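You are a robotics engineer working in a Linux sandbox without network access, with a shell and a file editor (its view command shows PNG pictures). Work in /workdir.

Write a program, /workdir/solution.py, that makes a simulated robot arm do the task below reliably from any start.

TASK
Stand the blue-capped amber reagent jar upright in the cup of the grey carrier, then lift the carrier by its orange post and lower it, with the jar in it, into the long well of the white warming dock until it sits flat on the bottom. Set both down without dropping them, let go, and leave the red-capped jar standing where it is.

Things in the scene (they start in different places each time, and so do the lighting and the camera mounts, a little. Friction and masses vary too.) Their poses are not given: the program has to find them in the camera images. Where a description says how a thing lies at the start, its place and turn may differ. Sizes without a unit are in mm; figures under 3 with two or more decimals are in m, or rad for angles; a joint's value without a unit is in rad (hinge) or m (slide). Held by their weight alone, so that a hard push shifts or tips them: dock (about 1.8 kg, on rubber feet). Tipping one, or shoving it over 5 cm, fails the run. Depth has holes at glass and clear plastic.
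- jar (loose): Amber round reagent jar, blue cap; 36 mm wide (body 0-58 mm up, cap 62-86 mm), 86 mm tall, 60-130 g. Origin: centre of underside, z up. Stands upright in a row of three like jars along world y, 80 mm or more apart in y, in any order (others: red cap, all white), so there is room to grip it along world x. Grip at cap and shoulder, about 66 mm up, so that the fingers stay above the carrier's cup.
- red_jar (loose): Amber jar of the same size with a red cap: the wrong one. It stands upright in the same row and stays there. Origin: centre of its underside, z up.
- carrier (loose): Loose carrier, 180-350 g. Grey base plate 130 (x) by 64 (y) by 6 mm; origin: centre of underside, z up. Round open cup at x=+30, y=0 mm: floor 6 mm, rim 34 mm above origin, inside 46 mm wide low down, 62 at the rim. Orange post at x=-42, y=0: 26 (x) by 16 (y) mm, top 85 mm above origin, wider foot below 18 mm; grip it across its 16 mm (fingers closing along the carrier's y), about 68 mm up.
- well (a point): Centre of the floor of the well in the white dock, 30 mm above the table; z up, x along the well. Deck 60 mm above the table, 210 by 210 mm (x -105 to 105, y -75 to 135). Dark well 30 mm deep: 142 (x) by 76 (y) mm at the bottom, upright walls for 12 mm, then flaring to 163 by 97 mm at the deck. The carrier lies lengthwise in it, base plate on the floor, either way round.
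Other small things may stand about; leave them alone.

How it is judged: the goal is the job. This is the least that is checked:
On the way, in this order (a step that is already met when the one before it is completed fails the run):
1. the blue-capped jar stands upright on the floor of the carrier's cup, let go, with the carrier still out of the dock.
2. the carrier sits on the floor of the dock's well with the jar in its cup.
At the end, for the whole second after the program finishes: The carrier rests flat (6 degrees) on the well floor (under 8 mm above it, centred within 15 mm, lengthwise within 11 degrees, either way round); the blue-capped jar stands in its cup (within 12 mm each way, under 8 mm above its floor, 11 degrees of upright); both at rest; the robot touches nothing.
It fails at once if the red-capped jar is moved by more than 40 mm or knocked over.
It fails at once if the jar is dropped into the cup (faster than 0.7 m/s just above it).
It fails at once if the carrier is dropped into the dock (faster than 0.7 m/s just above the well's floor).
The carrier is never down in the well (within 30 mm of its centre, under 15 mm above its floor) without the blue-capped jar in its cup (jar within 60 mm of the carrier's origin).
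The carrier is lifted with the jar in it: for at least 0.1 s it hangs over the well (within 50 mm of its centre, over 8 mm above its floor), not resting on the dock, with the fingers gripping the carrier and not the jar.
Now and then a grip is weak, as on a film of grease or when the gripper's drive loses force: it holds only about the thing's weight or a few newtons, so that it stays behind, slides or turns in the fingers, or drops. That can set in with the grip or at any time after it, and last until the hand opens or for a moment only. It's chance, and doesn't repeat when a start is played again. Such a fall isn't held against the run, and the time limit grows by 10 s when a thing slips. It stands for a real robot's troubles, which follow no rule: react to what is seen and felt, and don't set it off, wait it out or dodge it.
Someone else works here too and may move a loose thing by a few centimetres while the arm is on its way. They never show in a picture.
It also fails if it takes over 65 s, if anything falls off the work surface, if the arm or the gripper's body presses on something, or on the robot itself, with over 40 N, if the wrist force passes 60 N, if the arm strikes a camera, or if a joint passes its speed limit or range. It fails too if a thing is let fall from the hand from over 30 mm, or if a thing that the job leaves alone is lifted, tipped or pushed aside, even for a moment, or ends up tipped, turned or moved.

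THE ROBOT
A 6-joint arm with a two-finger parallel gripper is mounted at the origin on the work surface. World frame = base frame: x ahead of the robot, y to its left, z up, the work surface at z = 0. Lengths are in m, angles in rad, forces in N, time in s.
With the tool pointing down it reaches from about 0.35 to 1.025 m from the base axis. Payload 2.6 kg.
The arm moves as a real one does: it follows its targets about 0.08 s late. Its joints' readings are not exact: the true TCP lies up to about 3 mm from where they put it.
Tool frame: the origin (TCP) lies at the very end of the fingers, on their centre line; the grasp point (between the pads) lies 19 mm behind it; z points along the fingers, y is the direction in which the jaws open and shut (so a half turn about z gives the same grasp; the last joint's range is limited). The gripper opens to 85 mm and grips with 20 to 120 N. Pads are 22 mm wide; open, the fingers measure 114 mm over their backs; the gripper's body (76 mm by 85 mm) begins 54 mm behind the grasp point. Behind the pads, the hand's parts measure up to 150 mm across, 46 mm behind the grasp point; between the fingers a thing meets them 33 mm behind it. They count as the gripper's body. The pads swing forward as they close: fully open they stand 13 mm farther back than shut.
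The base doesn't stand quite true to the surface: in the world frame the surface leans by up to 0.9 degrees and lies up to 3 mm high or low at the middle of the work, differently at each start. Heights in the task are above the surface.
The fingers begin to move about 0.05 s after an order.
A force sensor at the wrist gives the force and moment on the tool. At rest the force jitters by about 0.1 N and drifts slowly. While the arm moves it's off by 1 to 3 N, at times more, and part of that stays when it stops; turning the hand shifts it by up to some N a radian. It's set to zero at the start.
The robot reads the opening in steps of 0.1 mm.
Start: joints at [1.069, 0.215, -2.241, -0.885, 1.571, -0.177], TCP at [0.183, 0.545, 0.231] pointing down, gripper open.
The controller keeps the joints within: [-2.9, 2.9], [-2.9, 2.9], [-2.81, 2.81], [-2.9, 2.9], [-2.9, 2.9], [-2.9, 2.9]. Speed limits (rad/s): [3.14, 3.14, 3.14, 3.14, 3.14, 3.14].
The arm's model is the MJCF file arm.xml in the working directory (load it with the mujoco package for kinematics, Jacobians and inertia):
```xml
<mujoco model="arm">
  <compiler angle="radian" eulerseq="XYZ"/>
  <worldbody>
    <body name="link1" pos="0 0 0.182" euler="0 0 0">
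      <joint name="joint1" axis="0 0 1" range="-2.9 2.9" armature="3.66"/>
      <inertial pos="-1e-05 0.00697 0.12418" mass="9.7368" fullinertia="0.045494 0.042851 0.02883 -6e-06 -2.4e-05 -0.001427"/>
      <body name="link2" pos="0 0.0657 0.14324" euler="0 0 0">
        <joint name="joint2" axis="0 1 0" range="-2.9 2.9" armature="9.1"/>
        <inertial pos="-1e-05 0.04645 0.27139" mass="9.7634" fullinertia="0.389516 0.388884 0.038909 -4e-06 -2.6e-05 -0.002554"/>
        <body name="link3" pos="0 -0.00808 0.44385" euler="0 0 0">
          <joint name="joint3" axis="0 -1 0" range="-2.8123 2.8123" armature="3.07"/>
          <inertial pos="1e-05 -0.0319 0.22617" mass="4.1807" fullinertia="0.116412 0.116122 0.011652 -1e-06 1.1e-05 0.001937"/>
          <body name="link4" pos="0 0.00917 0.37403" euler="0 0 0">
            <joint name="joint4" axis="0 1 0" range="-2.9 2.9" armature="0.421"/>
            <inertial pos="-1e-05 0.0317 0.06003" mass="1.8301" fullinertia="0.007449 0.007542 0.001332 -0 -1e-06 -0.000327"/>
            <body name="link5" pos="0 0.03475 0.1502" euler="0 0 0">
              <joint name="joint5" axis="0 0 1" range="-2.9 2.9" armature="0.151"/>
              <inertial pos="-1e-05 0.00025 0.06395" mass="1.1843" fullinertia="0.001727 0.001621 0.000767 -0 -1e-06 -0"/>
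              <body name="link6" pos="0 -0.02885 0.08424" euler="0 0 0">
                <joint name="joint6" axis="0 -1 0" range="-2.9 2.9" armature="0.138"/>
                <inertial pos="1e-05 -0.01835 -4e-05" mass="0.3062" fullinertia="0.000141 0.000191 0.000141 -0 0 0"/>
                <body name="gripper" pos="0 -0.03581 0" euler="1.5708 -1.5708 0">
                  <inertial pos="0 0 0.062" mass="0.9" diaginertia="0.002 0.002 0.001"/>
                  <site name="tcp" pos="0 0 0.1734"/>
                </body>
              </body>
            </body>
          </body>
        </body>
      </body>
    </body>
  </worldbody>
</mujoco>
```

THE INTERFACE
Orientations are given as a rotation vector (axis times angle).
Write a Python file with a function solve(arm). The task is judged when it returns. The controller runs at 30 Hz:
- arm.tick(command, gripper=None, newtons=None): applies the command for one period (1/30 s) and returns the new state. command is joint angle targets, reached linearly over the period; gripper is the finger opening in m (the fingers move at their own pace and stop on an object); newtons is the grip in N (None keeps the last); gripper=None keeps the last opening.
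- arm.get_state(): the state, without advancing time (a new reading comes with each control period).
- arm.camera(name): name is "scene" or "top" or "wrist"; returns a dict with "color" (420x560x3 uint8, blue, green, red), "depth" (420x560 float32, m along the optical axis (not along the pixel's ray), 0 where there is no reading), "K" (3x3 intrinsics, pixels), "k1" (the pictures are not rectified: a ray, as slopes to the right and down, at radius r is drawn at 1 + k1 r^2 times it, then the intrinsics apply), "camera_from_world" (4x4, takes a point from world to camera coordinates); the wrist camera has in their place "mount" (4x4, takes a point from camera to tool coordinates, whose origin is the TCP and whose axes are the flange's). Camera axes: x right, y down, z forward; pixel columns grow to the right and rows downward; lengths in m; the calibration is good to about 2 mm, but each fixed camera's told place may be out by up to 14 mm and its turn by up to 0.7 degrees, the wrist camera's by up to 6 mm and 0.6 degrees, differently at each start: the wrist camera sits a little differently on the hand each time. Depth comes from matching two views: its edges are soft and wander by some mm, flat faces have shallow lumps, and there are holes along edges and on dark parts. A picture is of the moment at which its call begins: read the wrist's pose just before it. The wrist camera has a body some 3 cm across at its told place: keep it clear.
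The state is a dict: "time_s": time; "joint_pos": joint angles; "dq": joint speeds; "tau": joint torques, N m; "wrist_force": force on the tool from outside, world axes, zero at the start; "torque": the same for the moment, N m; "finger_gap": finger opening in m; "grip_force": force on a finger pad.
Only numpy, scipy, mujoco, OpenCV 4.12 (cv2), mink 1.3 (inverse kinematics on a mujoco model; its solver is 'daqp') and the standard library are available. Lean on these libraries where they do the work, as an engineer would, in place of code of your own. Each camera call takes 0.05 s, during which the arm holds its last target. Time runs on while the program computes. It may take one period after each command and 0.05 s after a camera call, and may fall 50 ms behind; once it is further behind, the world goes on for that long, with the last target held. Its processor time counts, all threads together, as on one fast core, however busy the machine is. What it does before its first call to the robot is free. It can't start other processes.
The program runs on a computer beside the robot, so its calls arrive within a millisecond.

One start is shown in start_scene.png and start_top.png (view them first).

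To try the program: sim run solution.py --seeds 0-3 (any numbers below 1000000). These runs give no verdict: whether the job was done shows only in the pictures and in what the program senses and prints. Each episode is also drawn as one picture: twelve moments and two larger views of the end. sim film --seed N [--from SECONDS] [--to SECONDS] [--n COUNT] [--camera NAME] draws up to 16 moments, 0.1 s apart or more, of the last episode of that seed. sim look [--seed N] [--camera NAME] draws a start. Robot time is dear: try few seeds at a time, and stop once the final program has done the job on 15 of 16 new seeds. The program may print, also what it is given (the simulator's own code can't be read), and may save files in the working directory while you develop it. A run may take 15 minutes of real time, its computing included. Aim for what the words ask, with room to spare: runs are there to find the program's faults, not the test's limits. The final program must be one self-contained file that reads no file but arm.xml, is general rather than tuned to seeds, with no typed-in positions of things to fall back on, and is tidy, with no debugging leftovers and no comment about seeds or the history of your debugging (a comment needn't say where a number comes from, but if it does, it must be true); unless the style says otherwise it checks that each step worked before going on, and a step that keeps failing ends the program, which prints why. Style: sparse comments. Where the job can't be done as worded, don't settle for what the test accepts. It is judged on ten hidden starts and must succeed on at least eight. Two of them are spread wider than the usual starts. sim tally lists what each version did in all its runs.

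View /workdir/start_scene.png

View /workdir/start_top.png

```bash
cd /workdir; ls -la; cat arm.xml | head -5; sim --help; sim run --help; sim look --help; sim film --help; nproc; python -V
```

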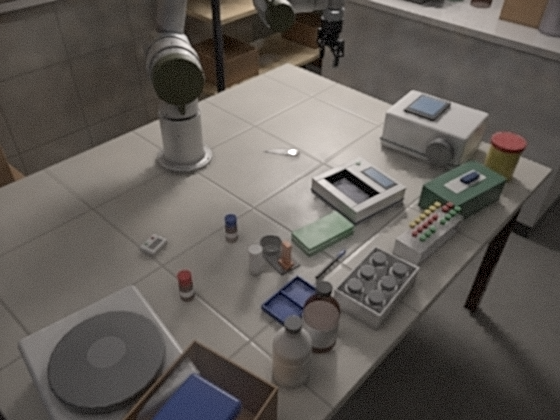

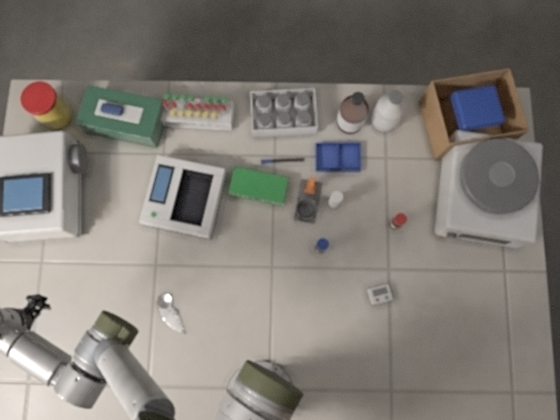

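```text
total 652
drwxr-xr-x  3 agent agent   4096 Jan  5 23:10 .
drwxr-xr-x 23 root  root    4096 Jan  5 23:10 ..
-rw-r--r--  1 agent agent   2092 Jan  1  1970 arm.xml
drwxr-xr-x  2 agent agent   4096 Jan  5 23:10 pics
-rw-r--r--  1 agent agent 366600 Jan  1  1970 start_scene.png
-rw-r--r--  1 agent agent 281673 Jan  1  1970 start_top.png
<mujoco model="arm">
  <compiler angle="radian" eulerseq="XYZ"/>
  <worldbody>
    <body name="link1" pos="0 0 0.182" euler="0 0 0">
      <joint name="joint1" axis="0 0 1" range="-2.9 2.9" armature="3.66"/>
usage: sim [-h] {run,look,film,tally} ...

positional arguments:
  {run,look,film,tally}

options:
  -h, --help            show this help message and exit
usage: sim run [-h] [--seeds SEEDS] [--film] program

positional arguments:
  program

options:
  -h, --help     show this help message and exit
  --seeds SEEDS
  --film
usage: sim look [-h] [--seed SEED] [--camera CAMERA]

options:
  -h, --help       show this help message and exit
  --seed SEED
  --camera CAMERA
usage: sim film [-h] [--seed SEED] [--from START] [--to STOP] [--n N]
                [--camera CAMERA]

options:
  -h, --help       show this help message and exit
  --seed SEED
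  --from START
  --to STOP
  --n N
  --camera CAMERA
4
Python 3.13.15
```

```bash
cd /workdir; ls -la . pics; for s in 1 2 3 4 5 6; do sim look --seed $s --camera top; done; sim look --seed 1 --camera wrist; sim tally; ls pics
```

```text
.:
total 652
drwxr-xr-x  3 agent agent   4096 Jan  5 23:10 .
drwxr-xr-x 23 root  root    4096 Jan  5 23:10 ..
-rw-r--r--  1 agent agent   2092 Jan  1  1970 arm.xml
drwxr-xr-x  2 agent agent   4096 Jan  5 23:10 pics
-rw-r--r--  1 agent agent 366600 Jan  1  1970 start_scene.png
-rw-r--r--  1 agent agent 281673 Jan  1  1970 start_top.png

pics:
total 8
drwxr-xr-x 2 agent agent 4096 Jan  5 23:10 .
drwxr-xr-x 3 agent agent 4096 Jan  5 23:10 ..
picture: /workdir/pics/look_1.png
picture: /workdir/pics/look_2.png
picture: /workdir/pics/look_3.png
picture: /workdir/pics/look_4.png
picture: /workdir/pics/look_5.png
picture: /workdir/pics/look_6.png
picture: /workdir/pics/look_7.png
no runs yet
look_1.png
look_2.png
look_3.png
look_4.png
look_5.png
look_6.png
look_7.png
```

```bash
cd /workdir; python -c "
import cv2,numpy as np
I=[cv2.imread(f'pics/look_{i}.png') for i in range(1,8)]
print([i.shape for i in I])
cv2.imwrite('m.png',np.vstack([np.hstack(I[0:3]),np.hstack(I[3:6])]))"
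```

View /workdir/m.png

View /workdir/pics/look_7.png

```text
[(420, 560, 3), (420, 560, 3), (420, 560, 3), (420, 560, 3), (420, 560, 3), (420, 560, 3), (420, 560, 3)]
```

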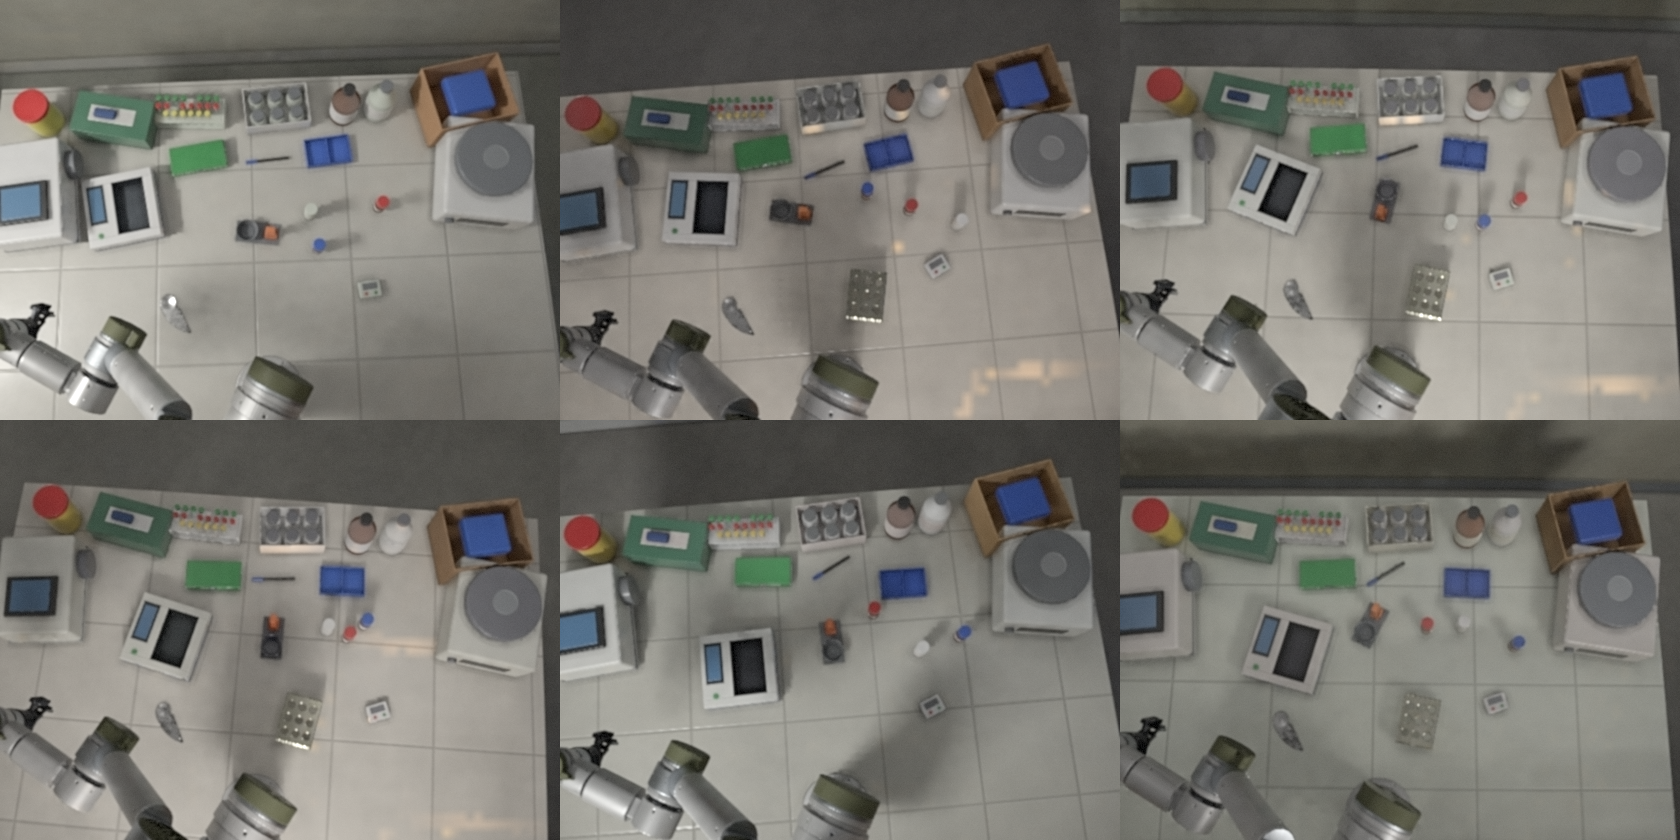

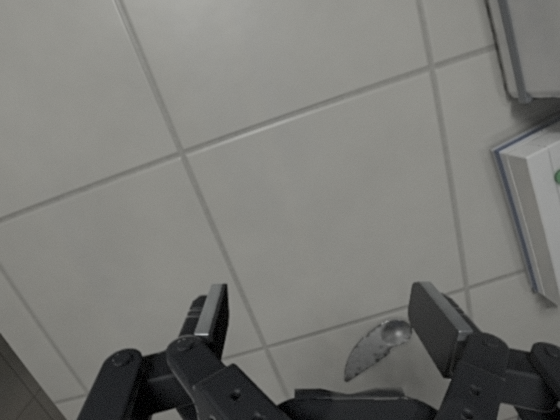

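```bash
cd /workdir; mkdir -p data; cat > cap0.py <<'E'
import pickle,time,numpy as np
def solve(arm):
    np.set_printoptions(precision=4,suppress=True)
    s=arm.get_state(); print(s)
    d={n:arm.camera(n) for n in ("scene","top","wrist")}
    for n,c in d.items():
        print(n,{k:v for k,v in c.items() if k not in("color","depth")})
    d['state']=s
    pickle.dump(d,open(f"/workdir/data/start_{time.time_ns()}.pkl","wb"))
E
sim run cap0.py --seeds 0; ls data
```

```text
seed 0: ran (1.45 s)
  peaks (forces smoothed over 0.04 s; joint_speed as a share of its limit): {'wrist_N': 0.06, 'joint_speed': 0.0}
  printed:
    {'time_s': 0.0, 'joint_pos': array([ 1.0685,  0.215 , -2.2467, -0.8806,  1.5708, -0.1775]), 'dq': array([ 0.0004, -0.0001, -0.0013, -0.0002, -0.0012, -0.0002]), 'tau': array([ -0.2736, -57.3095,  21.6758,  -6.5004,  -0.0096,   0.0016]), 'wrist_force': array([0., 0., 0.]), 'torque': array([-0.0001, -0.0007,  0.0004]), 'grip_force': 0.0, 'finger_gap': 0.085436}
    scene {'K': array([[497.942 ,   0.    , 281.6618],
           [  0.    , 497.942 , 214.5469],
           [  0.    ,   0.    ,   1.    ]]), 'k1': 0.03745748056571315, 'camera_from_world': array([[ 0.7454,  0.6666,  0.0076, -0.3487],
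           [ 0.4419, -0.4856, -0.7543, -0.1958],
           [-0.4991,  0.5656, -0.6565,  1.7768],
           [ 0.    ,  0.    ,  0.    ,  1.    ]])}
    top {'K': array([[516.635 ,   0.    , 280.3564],
           [  0.    , 516.635 , 208.0507],
           [  0.    ,   0.    ,   1.    ]]), 'k1': -0.03943500158213209, 'camera_from_world': array([[-0.0268, -0.9996, -0.0111, -0.0447],
           [-0.9783,  0.0285, -0.2052,  0.5221],
           [ 0.2055,  0.0054, -0.9787,  1.4526],
           [ 0.    ,  0.    ,  0.    ,  1.    ]])}
    wrist {'K': array([[320.0171,   0.    , 274.9955],
           [  0.    , 320.0171, 213.612 ],
           [  0.    ,   0.    ,   1.    ]]), 'k1': -0.05017635378330744, 'mount': array([[-0.0003, -0.9451, -0.3268,  0.0851],
           [ 1.    , -0.0005,  0.0005, -0.0231],
           [-0.0006, -0.3268,  0.9451, -0.1425],
           [ 0.    ,  0.    ,  0.    ,  1.    ]])}
1 run
start_1799215118781276833.pkl
```

```bash
cd /workdir; cat > v0.py <<'E'
import pickle,glob,cv2,numpy as np,mujoco
np.set_printoptions(precision=4,suppress=True)
d=pickle.load(open(glob.glob('data/start_*')[0],'rb'))
m=mujoco.MjModel.from_xml_path('arm.xml');D=mujoco.MjData(m);D.qpos[:]=d['state']['joint_pos'];mujoco.mj_kinematics(m,D)
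T=np.eye(4);T[:3,:3]=D.site_xmat[0].reshape(3,3);T[:3,3]=D.site_xpos[0];print(T)
rows=[]
for n in('scene','top','wrist'):
    c=d[n];W=T@c['mount'] if n=='wrist' else np.linalg.inv(c['camera_from_world']);print(n,W[:3,3])
    v,u=np.mgrid[:420,:560];p=np.stack([u,v],-1).reshape(-1,1,2).astype(float)
    r=cv2.undistortPoints(p,c['K'],np.array([c['k1'],0,0,0])).reshape(420,560,2)
    P=(np.dstack([r,np.ones((420,560))])*c['depth'][...,None])@W[:3,:3].T+W[:3,3]
    h=cv2.applyColorMap(np.clip((P[...,2]+.02)/.13*255,0,255).astype('u1'),cv2.COLORMAP_TURBO);h[c['depth']==0]=0
    rows.append(np.vstack([c['color'],h]))
cv2.imwrite('m.png',np.hstack(rows))
E
python v0.py
```

View /workdir/m.png

```text
[[ 0.3191  0.9477 -0.005   0.1815]
 [ 0.9477 -0.3191 -0.009   0.5413]
 [-0.0101 -0.0019 -0.9999  0.2275]
 [ 0.      0.      0.      1.    ]]
scene [ 1.2333 -0.8676  1.0214]
top [ 0.2111 -0.0674  1.5282]
wrist [0.1874 0.6306 0.3692]
```

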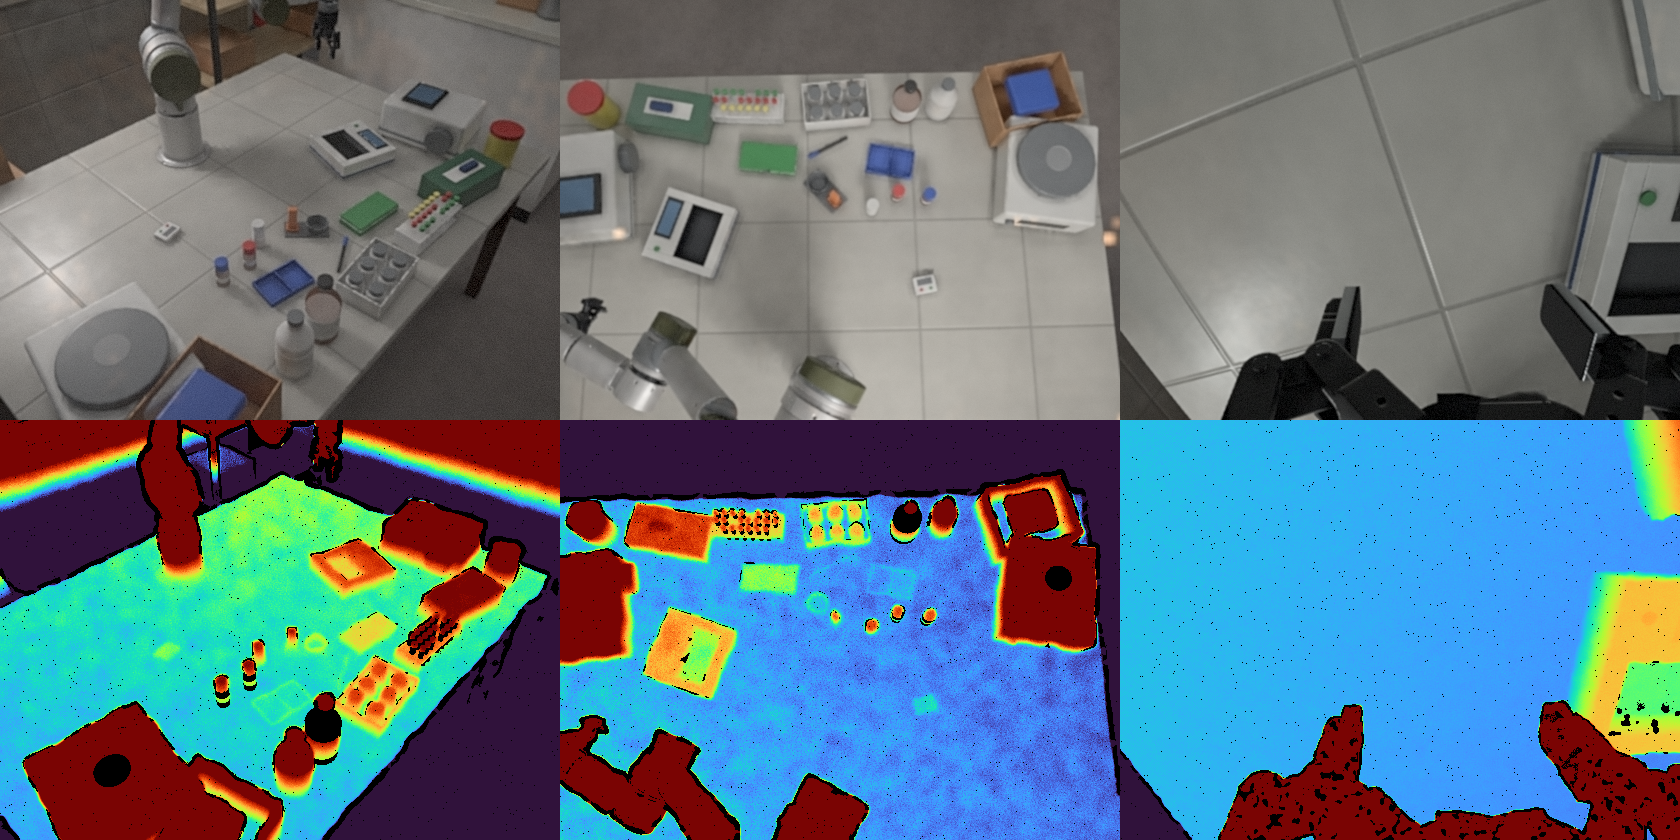

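```bash
cd /workdir; cat > v1.py <<'E'
import pickle,glob,cv2,numpy as np
ims=[cv2.imread(f'pics/look_{i}.png') for i in range(1,7)]
pts=[[(320,244),(383,202),(271,233),(130,205),(97,205),(200,300)],[(307,189),(351,205),(245,211),(150,205),(119,198),(200,280)],[(364,221),(401,198),(261,210),(165,195),(137,180),(220,260)],[(367,200),(350,213),(273,202),(178,220),(146,203),(220,290)],[(404,212),(314,187),(270,205),(190,245),(153,243),(240,290)],[(398,222),(307,203),(256,188),(180,232),(148,214),(220,290)]]
for im,p in zip(ims,pts):
    h=cv2.cvtColor(im,cv2.COLOR_BGR2HSV);print([tuple(int(a) for a in h[v,u]) for u,v in p])
E
python v1.py
cat > base.py <<'E'
import cv2
import mink
import mujoco
import numpy as np
from scipy import ndimage
from scipy.optimize import least_squares
from scipy.spatial.transform import Rotation

cv2.setNumThreads(1)
DT = 1 / 30

def unit(a): return np.array([np.cos(a), np.sin(a)])
def wrap(a, period=2*np.pi): return (a + period/2) % period - period/2

def tool_rotation(heading, pitch=0.0):
    return Rotation.from_euler("ZYX", [heading, pitch, np.pi]).as_matrix()

class View:
    def __init__(self, shot, pose):
        self.color, self.K, self.k1, self.pose = shot["color"], shot["K"], shot["k1"], pose
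        depth = shot["depth"]
        v, u = np.indices(depth.shape, dtype=np.float32)
        drawn = np.dstack([(u - self.K[0, 2]) / self.K[0, 0], (v - self.K[1, 2]) / self.K[1, 1]])
        s = drawn
        for _ in range(5):
            s = drawn / (1 + self.k1 * (s ** 2).sum(-1, keepdims=True))
        self.rays = np.dstack([s, np.ones_like(u)]) @ pose[:3, :3].T
        self.eye = pose[:3, 3]
        self.valid = depth > 0
        self.points = self.eye + self.rays * depth[..., None]
        p = self.points[::5, ::5][self.valid[::5, ::5]]
        p = p[np.abs(p[:, 2]) < 0.05]
        A = np.c_[p[:, :2], np.ones(len(p))]
        pl = np.array([0, 0, np.percentile(p[:, 2], 35)])
        for band in (0.02, 0.012, 0.007, 0.004, 0.004):
            k = np.abs(p[:, 2] - A @ pl) < band
            pl = np.linalg.lstsq(A[k], p[k, 2], rcond=None)[0]
        self.plane = pl
        self.height = np.where(self.valid, self.points[..., 2] - self.points[..., :2] @ pl[:2] - pl[2], np.nan)
        self.hsv = cv2.cvtColor(self.color, cv2.COLOR_BGR2HSV)
    def on_level(self, mask, h):
        n = np.r_[-self.plane[:2], 1]
        r = self.rays[mask]
        return self.eye + r * ((self.plane[2] + h - n @ self.eye) / (r @ n))[:, None]

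def blobs(mask, least):
    n, lab, st, _ = cv2.connectedComponentsWithStats(mask.astype(np.uint8))
    return [lab == i for i in range(1, n) if st[i, 4] >= least]

def coarse_top(v, mask):
    out = []
    for b in blobs(mask & (v.height > 0.05) & (v.height < 0.11), 8):
        c = np.median(v.on_level(b, 0.08), 0)
        d = np.linalg.norm(v.points[..., :2] - c[:2], axis=-1)
        ring = v.height[(d > 0.03) & (d < 0.05) & v.valid]
        out.append((np.mean(ring < 0.045), b.sum(), c))
    out.sort(key=lambda t: -t[0]); print(out)
    return out[0][2]

def coarse(v):
    h, s, val = [v.hsv[..., i] for i in range(3)]
    jar = coarse_top(v, (h > 105) & (h < 125) & (s > 110))
    post = coarse_top(v, (h > 6) & (h < 18) & (s > 120))
    d = np.linalg.norm(v.points[..., :2] - post[:2], axis=-1)
    k = (d < 0.12) & v.valid
    P, H, V = v.points[k][:, :2], v.height[k], val[k]
    best = max(np.arange(0, 6.28, 0.1), key=lambda a: np.sum((np.linalg.norm(P - post[:2] - 0.072 * unit(a), axis=1) < 0.034) & (H > 0.008) & (H < 0.045) & (s[k] < 70)))
    for b in blobs((val < 70) & (s < 110), 500):
        hh = np.nanmedian(v.height[b])
        if 0.015 < hh < 0.06:
            r = cv2.minAreaRect(v.on_level(b, 0.06)[:, :2].astype(np.float32)); print(hh, r)
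            if 0.08 < min(r[1]) < 0.115: well = np.array(r[0])
    return jar, post, best, well

class Robot:
    def __init__(self, arm):
        self.model = mujoco.MjModel.from_xml_path("arm.xml")
        self.cfg = mink.Configuration(self.model)
        self.task = mink.FrameTask("tcp", "site", 1.0, 0.5)
        self.arm = arm
        self.state = arm.get_state()
        self.q = self.state["joint_pos"].copy()
        T = self.fk(self.q)
        self.goal = np.r_[T[:3, 3], np.arctan2(T[1, 0], T[0, 0]), 0]
    def fk(self, q):
        self.cfg.update(q)
        return self.cfg.get_transform_frame_to_world("tcp", "site").as_matrix()
    def ik(self, g, q):
        self.cfg.update(q)
        self.task.set_target(mink.SE3.from_rotation_and_translation(mink.SO3.from_matrix(tool_rotation(*g[3:])), g[:3]))
        for _ in range(3):
            self.cfg.integrate_inplace(mink.solve_ik(self.cfg, [self.task], 1.0, "daqp", damping=1e-6), 1.0)
        return self.cfg.q
    def move(self, g, T):
        g = np.array(g, float); a = self.goal; n = int(T / DT)
        for i in range(1, n + 1):
            t = i / n
            self.q = self.ik(a + (g - a) * t**3 * (10 - 15*t + 6*t*t), self.q)
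            self.state = self.arm.tick(self.q)
        self.goal = g
    def wait(self, T):
        for _ in range(int(T / DT)): self.state = self.arm.tick(self.q)
E
cat base.py > cap1.py; cat >> cap1.py <<'E'
import pickle,time
def solve(arm):
    np.set_printoptions(precision=4,suppress=True,linewidth=170)
    r=Robot(arm); top=arm.camera('top'); out={'top':top,'scene':arm.camera('scene'),'w':[]}
    jar,post,yaw,well=coarse(View(top,np.linalg.inv(top['camera_from_world'])))
    print(jar,post,yaw,well,arm.get_state()['time_s'])
    def look(tag,xy,z,h,off,T):
        r.move([*(xy[:2]-off*unit(h)),z,h,0],T)
        e=[]
        for i in range(4):
            r.wait(.101); e.append((r.fk(r.state['joint_pos'])[:3,3]-r.goal[:3])*1e3)
        print(tag,np.round(e,1).tolist(),r.state['wrist_force'],r.state['torque'])
        out['w'].append((tag,r.fk(r.state['joint_pos']),arm.camera('wrist')))
    look('dock',well,.21,1.57,.04,1.3);look('dock',well,.21,-1.57,.04,2.4)
    h=wrap(yaw,np.pi); c=post[:2]+.042*unit(yaw)
    look('car',c,.2,-1.57,.04,1.2)
    look('jar',jar,.2,-1.57,.02,1.2);look('jar',jar,.12,-1.57,0,.8);r.move(r.goal+[0,0,.08,0,0],.6)
    look('car',c,.2,h,.04,2.4);look('car',post,.125,h,0,.8)
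    pickle.dump(out,open(f"/workdir/data/c1_{time.time_ns()}.pkl","wb"))
E
python - <<'E'
from base import *
import pickle,glob
t=pickle.load(open(glob.glob('data/start_*')[0],'rb'))['top']
print(coarse(View(t,np.linalg.inv(t['camera_from_world']))))
E
```

```text
[(112, 138, 157), (1, 152, 166), (10, 128, 175), (103, 21, 85), (104, 88, 151), (23, 16, 141)]
[(113, 140, 120), (0, 146, 131), (11, 141, 132), (114, 28, 46), (105, 86, 110), (17, 25, 145)]
[(113, 106, 152), (0, 136, 161), (10, 140, 142), (110, 12, 62), (105, 60, 119), (22, 19, 144)]
[(112, 125, 153), (0, 135, 164), (9, 138, 166), (90, 9, 59), (105, 84, 122), (19, 20, 137)]
[(112, 145, 132), (0, 164, 120), (9, 143, 136), (100, 18, 43), (105, 101, 129), (26, 13, 162)]
[(113, 106, 125), (1, 118, 145), (11, 117, 161), (150, 4, 59), (105, 72, 114), (30, 15, 138)]
[(np.float64(1.0), np.int64(53), array([ 0.55134659, -0.31763824,  0.08174231]))]
[(np.float64(1.0), np.int64(34), array([ 0.54712168, -0.04229019,  0.08468898])), (np.float64(0.31197097944377267), np.int64(8), array([ 0.82846754, -0.53987663,  0.07862715])), (np.float64(0.156), np.int64(235), array([ 0.81633172, -0.74368849,  0.07642895])), (np.float64(0.0), np.int64(29), array([ 0.94476268, -0.72305757,  0.0763591 ])), (np.float64(0.0), np.int64(157), array([ 0.93984905, -0.63894753,  0.0772668 ])), (np.float64(0.0), np.int64(20), array([ 0.92961826, -0.73282003,  0.07630808]))]
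0.035454495617081 ((0.4522677958011627, 0.35222411155700684), (0.08993939310312271, 0.1553429216146469), 70.56587982177734)
(array([ 0.55134659, -0.31763824,  0.08174231]), array([ 0.54712168, -0.04229019,  0.08468898]), np.float64(0.7000000000000001), array([0.4522678 , 0.35222411]))
```

```bash
cd /workdir; sim run cap1.py --seeds 0-2; cat > v2.py <<'E'
from base import *
import pickle,glob
np.set_printoptions(precision=4,suppress=True)
for k,f in enumerate(sorted(glob.glob('data/c1_*'))):
    d=pickle.load(open(f,'rb'));cols=[]
    for tag,T,c in d['w']:
        v=View(c,T@c['mount']);print(tag,T[:3,3],v.plane,v.plane@np.r_[T[:2,3],1])
        h=cv2.applyColorMap(np.clip((np.nan_to_num(v.height)+.01)/.11*255,0,255).astype('u1'),cv2.COLORMAP_TURBO);h[~v.valid]=0
        cols.append(np.vstack([c['color'],h]))
    cv2.imwrite(f'm{k}.png',np.vstack([np.hstack([cols[0],cols[1],cols[3]]),np.hstack(cols[4:7])]))
E
python v2.py
```

View /workdir/m0.png

```text
seed 0: ran (15.33 s, 0.08 s of it while the program computed)
  peaks (forces smoothed over 0.04 s; joint_speed as a share of its limit): {'wrist_N': 2.21, 'joint_speed': 0.81}
  printed:
    [(np.float64(1.0), np.int64(51), array([ 0.5513, -0.3161,  0.0816]))]
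    [(np.float64(1.0), np.int64(38), array([ 0.5472, -0.0422,  0.0845])), (np.float64(0.31912302070645554), np.int64(13), array([ 0.8302, -0.5414,  0.0782])), (np.float64(0.16736401673640167), np.int64(243), array([ 0.8163, -0.7465,  0.076 ])), (np.float64(0.005847953216374269), np.int64(145), array([ 0.9404, -0.6419,  0.0767])), (np.float64(0.0), np.int64(67), array([ 0.9385, -0.731 ,  0.0757]))]
    0.035828200485136755 ((0.4522661566734314, 0.3521901071071625), (0.08986195921897888, 0.15536218881607056), 70.56572723388672)
    [ 0.5513 -0.3161  0.0816] [ 0.5472 -0.0422  0.0845] 0.7000000000000001 [0.4523 0.3522] 0.1833
    dock [[-1.8, -0.3, 0.7], [-1.2, -0.2, 0.3], [-0.8, 0.0, 0.1], [-0.6, 0.2, 0.0]] [-1.9387  0.2424 -0.233 ] [ 0.0061  0.076  -0.0046]
    dock [[1.4, -0.8, 0.1], [0.7, -0.4, -0.1], [0.3, -0.2, -0.2], [0.1, -0.0, -0.3]] [ -0.2712 -12.9043   0.0865] [-0.4393  0.0148 -0.1239]
    car [[-0.5, 1.1, 0.6], [-0.4, 1.0, 0.4], [-0.3, 1.0, 0.3], [-0.2, 1.0, 0.1]] [ -0.2662 -12.259   -0.2187] [-0.4157  0.0106 -0.122 ]
    jar [[-0.5, 0.3, -0.4], [-0.7, 0.0, -0.6], [-0.5, 0.0, -0.4], [-0.2, -0.1, -0.1]] [ -0.2989 -12.5773  -0.0776] [-0.4356 -0.     -0.1121]
    jar [[1.2, 0.1, 0.1], [0.6, 0.2, -0.5], [0.3, 0.2, -0.5], [-0.0, 0.2, -0.8]] [ -0.4742 -12.7334   0.2196] [-0.4361  0.0166 -0.1166]
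    car [[0.2, -0.7, 0.1], [0.1, -0.4, 0.0], [0.1, -0.2, 0.0], [0.0, -0.1, 0.0]] [ 2.9515 -1.389   0.0396] [-0.0515 -0.1095 -0.0089]
    car [[0.9, 1.5, 1.3], [1.0, 1.4, 1.4], [1.1, 0.9, 1.5], [0.5, 0.6, 0.9]] [ 2.5927 -1.2597  0.8057] [-0.0466 -0.0959 -0.024 ]
seed 1: ran (15.32 s, 0.07 s of it while the program computed)
  peaks (forces smoothed over 0.04 s; joint_speed as a share of its limit): {'wrist_N': 2.08, 'joint_speed': 0.8}
  printed:
    [(np.float64(1.0), np.int64(60), array([ 0.3936, -0.1374,  0.0722]))]
    [(np.float64(1.0), np.int64(44), array([0.436 , 0.0002, 0.073 ])), (np.float64(0.6619718309859155), np.int64(38), array([ 0.8645, -0.4634,  0.0615])), (np.float64(0.4025157232704403), np.int64(71), array([ 0.9045, -0.5121,  0.0603])), (np.float64(0.07913669064748201), np.int64(330), array([ 0.8569, -0.7131,  0.0589]))]
    0.03692943272640231 ((0.533353328704834, 0.4153391718864441), (0.15286771953105927, 0.08746293932199478), 10.132195472717285)
    [ 0.3936 -0.1374  0.0722] [0.436  0.0002 0.073 ] 1.4000000000000001 [0.5334 0.4153] 0.175
    dock [[-0.6, 0.3, 1.5], [-0.4, 0.1, 1.0], [-0.4, 0.3, 0.7], [-0.3, 0.3, 0.3]] [1.0687 1.3103 0.1322] [ 0.0038 -0.0046 -0.0123]
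    dock [[0.9, -1.3, -0.6], [0.4, -0.7, -0.6], [0.1, -0.3, -0.6], [-0.1, -0.1, -0.6]] [-6.1004  5.8978 -0.0789] [ 0.026   0.0312 -0.131 ]
    car [[0.9, 1.1, 0.8], [0.7, 1.2, 0.7], [0.3, 1.0, 0.5], [0.2, 0.7, 0.4]] [-6.5563  6.4494 -0.0912] [ 0.0332  0.0373 -0.1331]
    jar [[-0.4, 0.0, 0.3], [-0.4, 0.0, 0.3], [-0.4, -0.0, 0.3], [-0.4, -0.0, 0.3]] [-5.8282  6.2386  0.0119] [ 0.0304  0.0165 -0.1098]
    jar [[1.8, -0.4, 0.1], [1.0, -0.0, -0.3], [0.4, 0.1, -0.5], [0.2, 0.2, -0.5]] [-5.942   6.2125  0.1479] [ 0.0326  0.0243 -0.127 ]
    car [[-0.2, -0.7, 0.1], [-0.1, -0.4, 0.0], [-0.1, -0.2, 0.0], [-0.0, -0.1, 0.0]] [0.4024 0.5398 0.408 ] [ 0.006  -0.0162 -0.0035]
    car [[1.8, 1.4, -0.7], [0.7, 1.1, -1.1], [0.2, 0.7, -1.1], [-0.1, 0.4, -1.2]] [ 0.9416  0.7491 -0.0505] [-0.0005 -0.0055 -0.0008]
seed 2: ran (15.33 s, 0.08 s of it while the program computed)
  peaks (forces smoothed over 0.04 s; joint_speed as a share of its limit): {'wrist_N': 1.9, 'joint_speed': 0.81}; upsets: ['jar was moved 19 mm at 8.4 s']
  printed:
    [(np.float64(1.0), np.int64(56), array([ 0.5764, -0.1377,  0.0831])), (np.float64(0.0), np.int64(28), array([0.8442, 0.4768, 0.0931]))]
    [(np.float64(1.0), np.int64(52), array([0.522 , 0.052 , 0.0851])), (np.float64(0.4806763285024155), np.int64(49), array([ 0.9226, -0.5299,  0.0808])), (np.float64(0.33876221498371334), np.int64(43), array([ 0.9446, -0.5977,  0.0801])), (np.float64(0.0), np.int64(468), array([ 0.8845, -0.7293,  0.0779]))]
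    0.03306373905237237 ((0.559891402721405, 0.32970336079597473), (0.09143253415822983, 0.1568775773048401), 83.69651794433594)
    [ 0.5764 -0.1377  0.0831] [0.522  0.052  0.0851] 1.3 [0.5599 0.3297] 0.1833
    dock [[-1.5, 0.1, 0.8], [-1.0, -0.0, 0.7], [-0.7, 0.2, 0.4], [-0.5, 0.3, 0.2]] [ 0.0044  0.2129 -0.0971] [-0.0028  0.0177  0.0031]
    dock [[0.7, -1.3, -0.5], [0.3, -0.7, -0.5], [0.1, -0.3, -0.5], [-0.1, -0.1, -0.5]] [-2.3521  0.8235  0.5847] [-0.0077 -0.0141 -0.002 ]
    car [[0.2, 0.7, 0.0], [0.1, 0.7, 0.0], [-0.0, 0.7, -0.1], [-0.1, 0.6, -0.1]] [-2.7736  1.0389 -0.1622] [-0.0106 -0.015  -0.0133]
    jar [[-0.5, 0.1, 0.8], [-0.4, -0.1, 0.4], [-0.2, -0.1, 0.3], [-0.2, -0.1, 0.1]] [-2.9042  0.8753  0.1556] [-0.0131 -0.0268 -0.0076]
    jar [[1.2, 0.2, -0.0], [0.5, 0.3, -0.6], [0.2, 0.3, -0.7], [0.0, 0.2, -0.8]] [-2.7127  0.5539 -0.0342] [-0.0108 -0.0208 -0.0028]
    car [[0.4, -1.0, -0.1], [0.3, -0.6, -0.0], [0.1, -0.3, -0.0], [0.1, -0.1, -0.0]] [ 0.1604 -0.4975 -0.015 ] [ 0.0046  0.0028 -0.011 ]
    car [[0.7, 1.9, 1.3], [0.8, 1.3, 1.3], [0.7, 0.8, 1.3], [0.5, 0.4, 1.0]] [ 0.4184  0.1071 -0.147 ] [-0.0003  0.0016  0.0039]
seed 0 drawn, picture: /workdir/pics/film_4_0.png
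seed 1 drawn, picture: /workdir/pics/film_4_1.png
seed 2 drawn, picture: /workdir/pics/film_4_2.png
3 run
dock [0.4516 0.3124 0.21  ] [-0.0104  0.0085  0.0089] 0.006836184373234994
dock [0.4523 0.3922 0.2097] [ 0.0056  0.0132 -0.0003] 0.007442307427920522
car [0.5791 0.0259 0.2001] [ 0.0081  0.0138 -0.0006] 0.0044613359373912
jar [ 0.5511 -0.2962  0.1999] [0.0096 0.0143 0.0008] 0.001792699942452355
jar [ 0.5513 -0.3158  0.1192] [0.0094 0.0147 0.0015] 0.002024059483882615
car [ 0.5487 -0.041   0.2   ] [-0.0068  0.0154  0.0084] 0.004017338001161278
car [ 0.5477 -0.0416  0.1259] [-0.0066  0.0144  0.0087] 0.004553302888385106
dock [0.533  0.3757 0.2103] [-0.0165 -0.0014  0.0101] 0.0007868742195306852
dock [0.5333 0.4552 0.2094] [-0.0124  0.0048  0.0052] 0.0007623410377280912
car [0.4433 0.0822 0.2004] [-0.0108  0.0056  0.0064] 0.002095533807333993
jar [ 0.3932 -0.1174  0.2003] [-0.0092  0.0051  0.0071] 0.002894487298091496
jar [ 0.3938 -0.1373  0.1195] [-0.0094  0.005   0.0078] 0.0034398474082516185
car [0.4363 0.0021 0.2   ] [-0.0145 -0.0012  0.0086] 0.0022341344945759093
car [0.4359 0.0006 0.1238] [-0.015  -0.0006  0.0092] 0.002637955018032323
dock [0.5593 0.29   0.2102] [ 0.0066  0.013  -0.0049] 0.002581000308547297
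dock [0.5598 0.3696 0.2095] [-0.0045  0.0132  0.0009] 0.0032487829707939946
car [0.5331 0.1332 0.1999] [-0.0035  0.014   0.0008] 0.0007885038407083334
jar [ 0.5762 -0.1178  0.2001] [-0.0012  0.0125  0.0006] -0.0015700354421108044
jar [ 0.5764 -0.1375  0.1192] [0.     0.0118 0.0003] -0.0013344135416975622
car [0.5226 0.0539 0.2   ] [ 0.0075  0.0116 -0.0046] -5.995781315703153e-05
car [0.5225 0.0525 0.126 ] [ 0.0075  0.0117 -0.0042] 0.00032243131294391793
```

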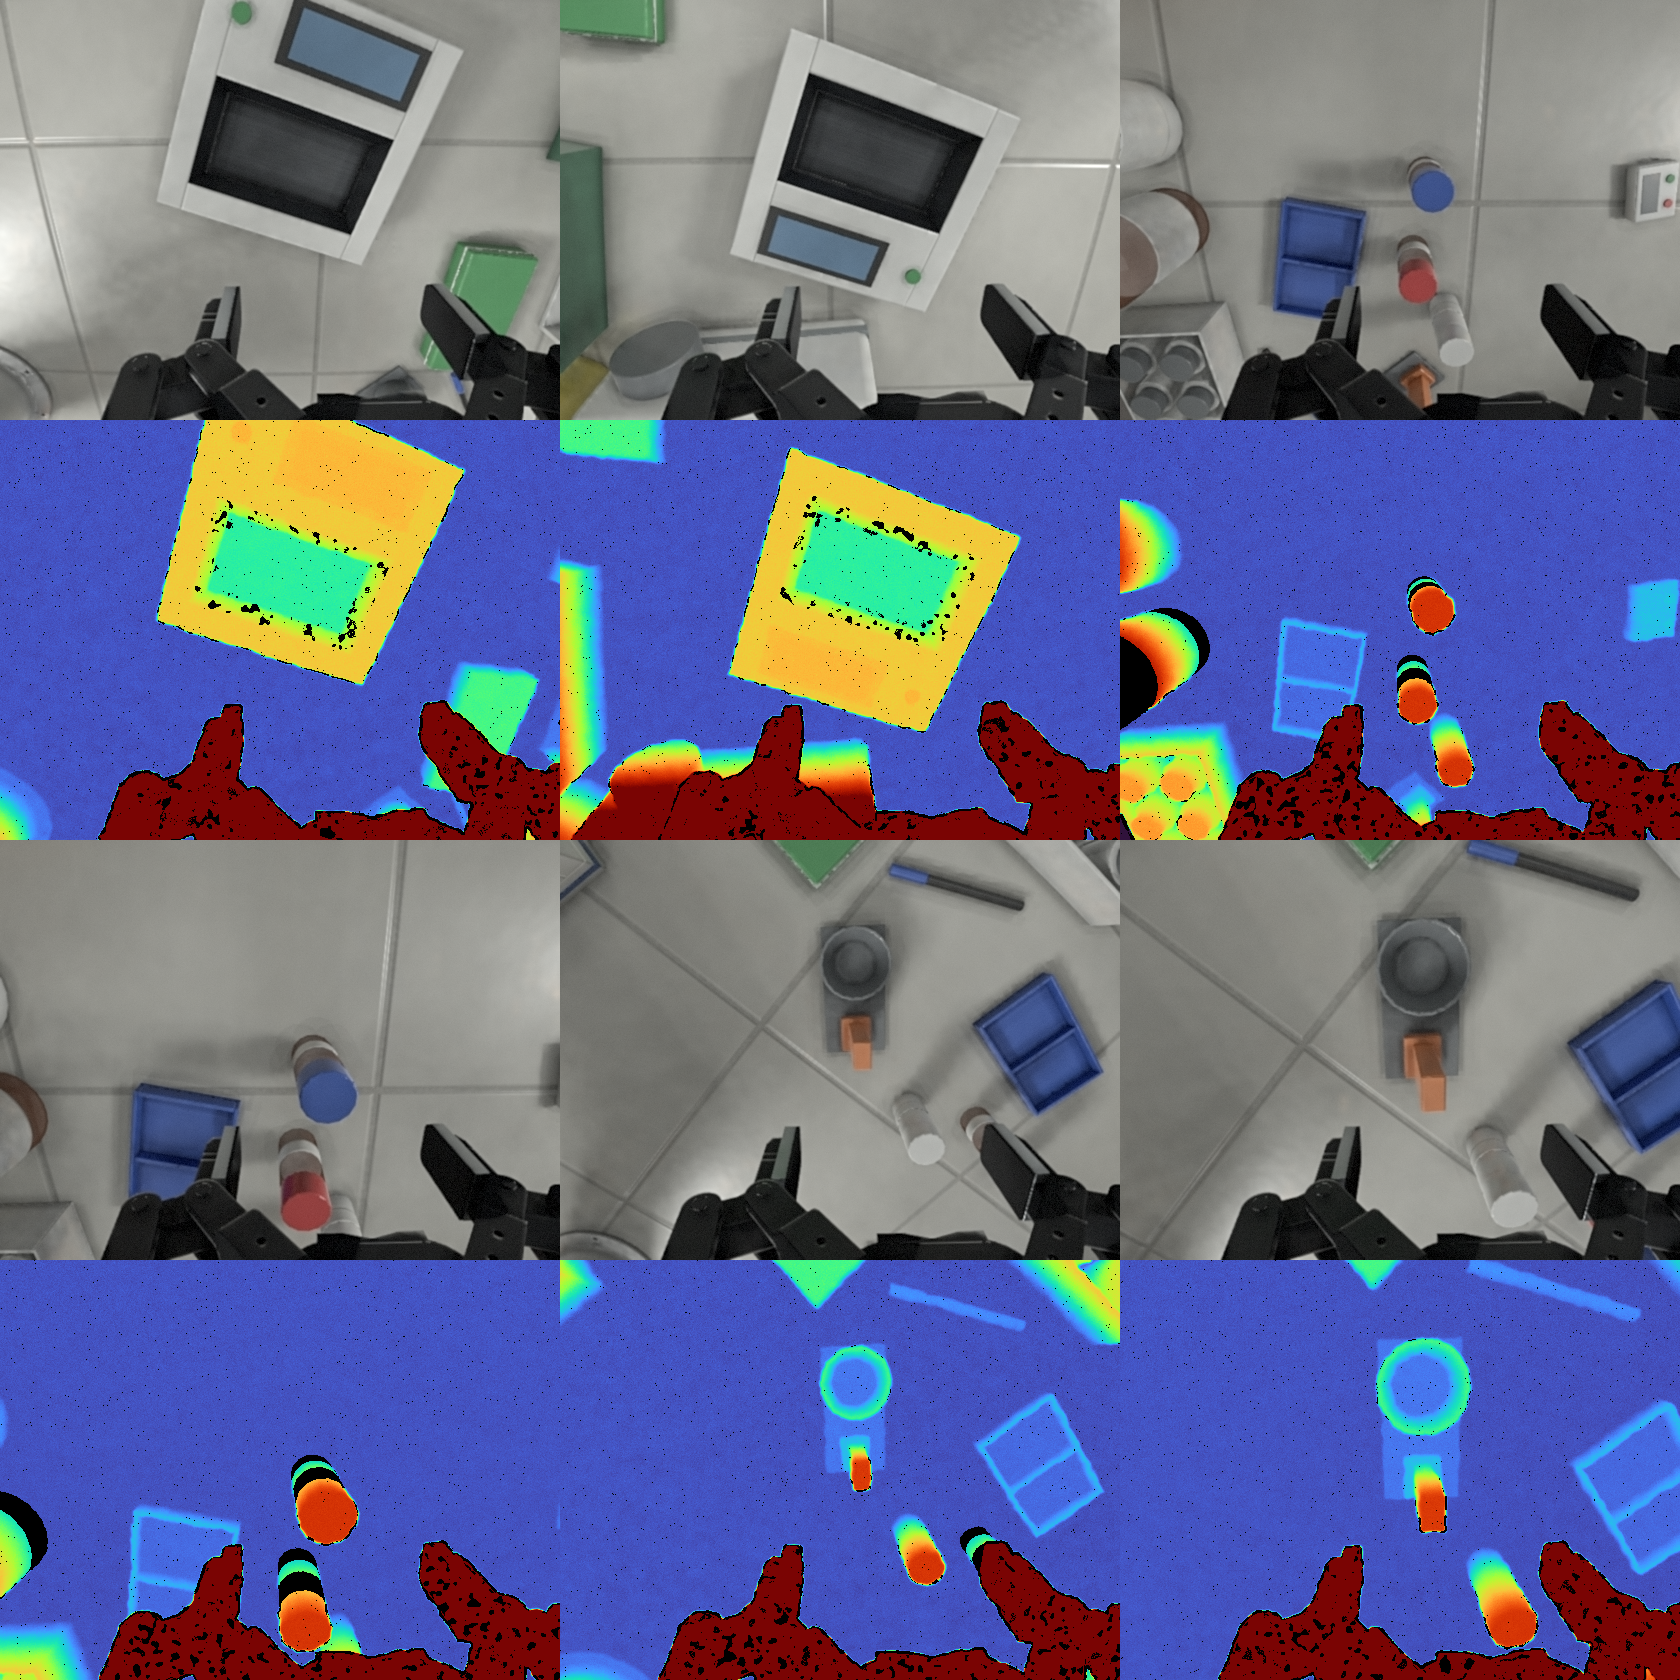

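```bash
cd /workdir; cat > v3.py <<'E'
from base import *
import pickle,glob
np.set_printoptions(precision=4,suppress=True)
img=np.full((1000,1600,3),255,'u1')
def plot(x,y,c,ox,oy,s=4000):
    u=(ox+x*s).astype(int);v=(oy-y*s).astype(int);k=(u>=0)&(u<1600)&(v>=0)&(v<1000);img[v[k],u[k]]=c[k]
for i in range(0,1600,40): img[:,i]=230
for i in range(0,1000,40): img[i]=230
for k,f in enumerate(sorted(glob.glob('data/c1_*'))):
    d=pickle.load(open(f,'rb'))
    V=[View(c,T@c['mount']) for tag,T,c in d['w']]
    for v in V[:2]:
        b=max(blobs((v.hsv[...,2]<95)&~(v.height>.08),3000),key=lambda b:b.sum())
        print('well',cv2.minAreaRect(v.on_level(b,.06)[:,:2].astype('f4')*1000),np.nanmedian(v.height[b]),np.percentile(v.hsv[b][:,2],[5,50,95]))
    v=V[4];h,s=v.hsv[...,0],v.hsv[...,1];m=(h>105)&(h<125)&(s>90)&(abs(v.height-.086)<.003);c=v.points[m].mean(0);print('cap',c,np.median(v.height[m]),np.percentile(v.hsv[m],[5,50,95],axis=0).tolist())
    r=np.linalg.norm(v.points[...,:2]-c[:2],axis=-1);m=(r<.035)&v.valid;plot(r[m],v.height[m],v.color[m],40,400)
    T=d['w'][4][1];Q=(v.points-T[:3,3])@T[:3,:3];m=v.valid&(Q[...,2]<.02)&(abs(Q[...,1])<.1);plot(Q[m][:,1],-Q[m][:,2],v.color[m]*0+np.eye(3,dtype='u1')[k]*200,1200,920)
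    v=V[6];h,s=v.hsv[...,0],v.hsv[...,1];m=(h>5)&(h<20)&(s>90)&(abs(v.height-.085)<.003);p=v.points[m].mean(0)[:2];print('post',np.percentile(v.hsv[m],[5,50,95],axis=0).tolist())
    m=(abs(v.height-.034)<.004)&(np.linalg.norm(v.points[...,:2]-p,axis=-1)<.11)&(s<60);P=v.points[m][:,:2]
    o=least_squares(lambda x:np.linalg.norm(P-x[:2],axis=1)-x[2],[*np.median(P,0),.03],loss='cauchy',f_scale=.002).x;print(o,np.linalg.norm(o[:2]-p))
    ex=(o[:2]-p)/np.linalg.norm(o[:2]-p);ey=np.array([-ex[1],ex[0]]);X=(v.points[...,:2]-o[:2])@ex+.03;Y=(v.points[...,:2]-o[:2])@ey
    m=v.valid&(abs(X)<.08)&(abs(Y)<.045);plot(X[m],v.height[m],v.color[m],800,400)
    m2=m&(X>-.01);plot(np.hypot(X-.03,Y)[m2],v.height[m2],v.color[m2],240,400)
    m2=m&(X<-.015);plot(Y[m2],v.height[m2],v.color[m2],1400,400)
    m2=m&(v.height>.004);plot(X[m2],Y[m2],v.color[m2],400,720)
cv2.imwrite('m.png',img)
E
python v3.py
```

View /workdir/m.png

```text
well ((440.9996032714844, 348.5791931152344), (96.04557800292969, 161.96934509277344), 71.02870178222656) 0.03137442363337002 [18. 45. 75.]
well ((436.0816650390625, 353.7750244140625), (95.8888168334961, 161.98033142089844), 71.05360412597656) 0.031345875164488834 [20. 44. 69.]
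cap [ 0.5428 -0.314   0.0879] 0.08596514000590506 [[112.0, 114.60000000000001, 104.0], [112.0, 138.0, 131.0], [112.0, 142.0, 138.0]]
post [[11.0, 111.75, 127.0], [11.0, 127.0, 172.0], [11.0, 138.0, 177.0]]
[0.5981 0.0051 0.0309] 0.07056830251523166
well ((613.072998046875, 463.36212158203125), (314.5025329589844, 163.7129364013672), 1.6411128044128418) 0.005232095581690473 [43. 78. 93.]
well ((544.24951171875, 395.2319641113281), (160.62466430664062, 94.75458526611328), 10.087071418762207) 0.036320753306366374 [56. 75. 93.]
cap [ 0.4058 -0.1567  0.0887] 0.08553748337591746 [[112.0, 106.0, 117.0], [112.0, 120.0, 140.0], [113.0, 128.0, 145.0]]
post [[9.0, 106.0, 151.0], [10.0, 128.0, 161.0], [10.0, 132.0, 180.0]]
[0.4564 0.0513 0.0309] 0.07007491300318315
well ((546.3970336914062, 322.5107727050781), (95.36478424072266, 161.4087677001953), 83.35152435302734) 0.03118951380467205 [20. 48. 72.]
well ((539.0049438476562, 329.99688720703125), (95.48439025878906, 161.3844451904297), 83.3426742553711) 0.031274580918078 [20. 48. 71.]
cap [ 0.5755 -0.1451  0.0838] 0.0852696602580728 [[112.0, 116.0, 127.0], [113.0, 135.0, 150.0], [113.0, 143.0, 155.0]]
post [[11.0, 106.0, 152.10000000000002], [11.0, 130.0, 173.5], [11.0, 142.94999999999993, 181.0]]
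[0.529  0.1198 0.0308] 0.07128660439368416
```

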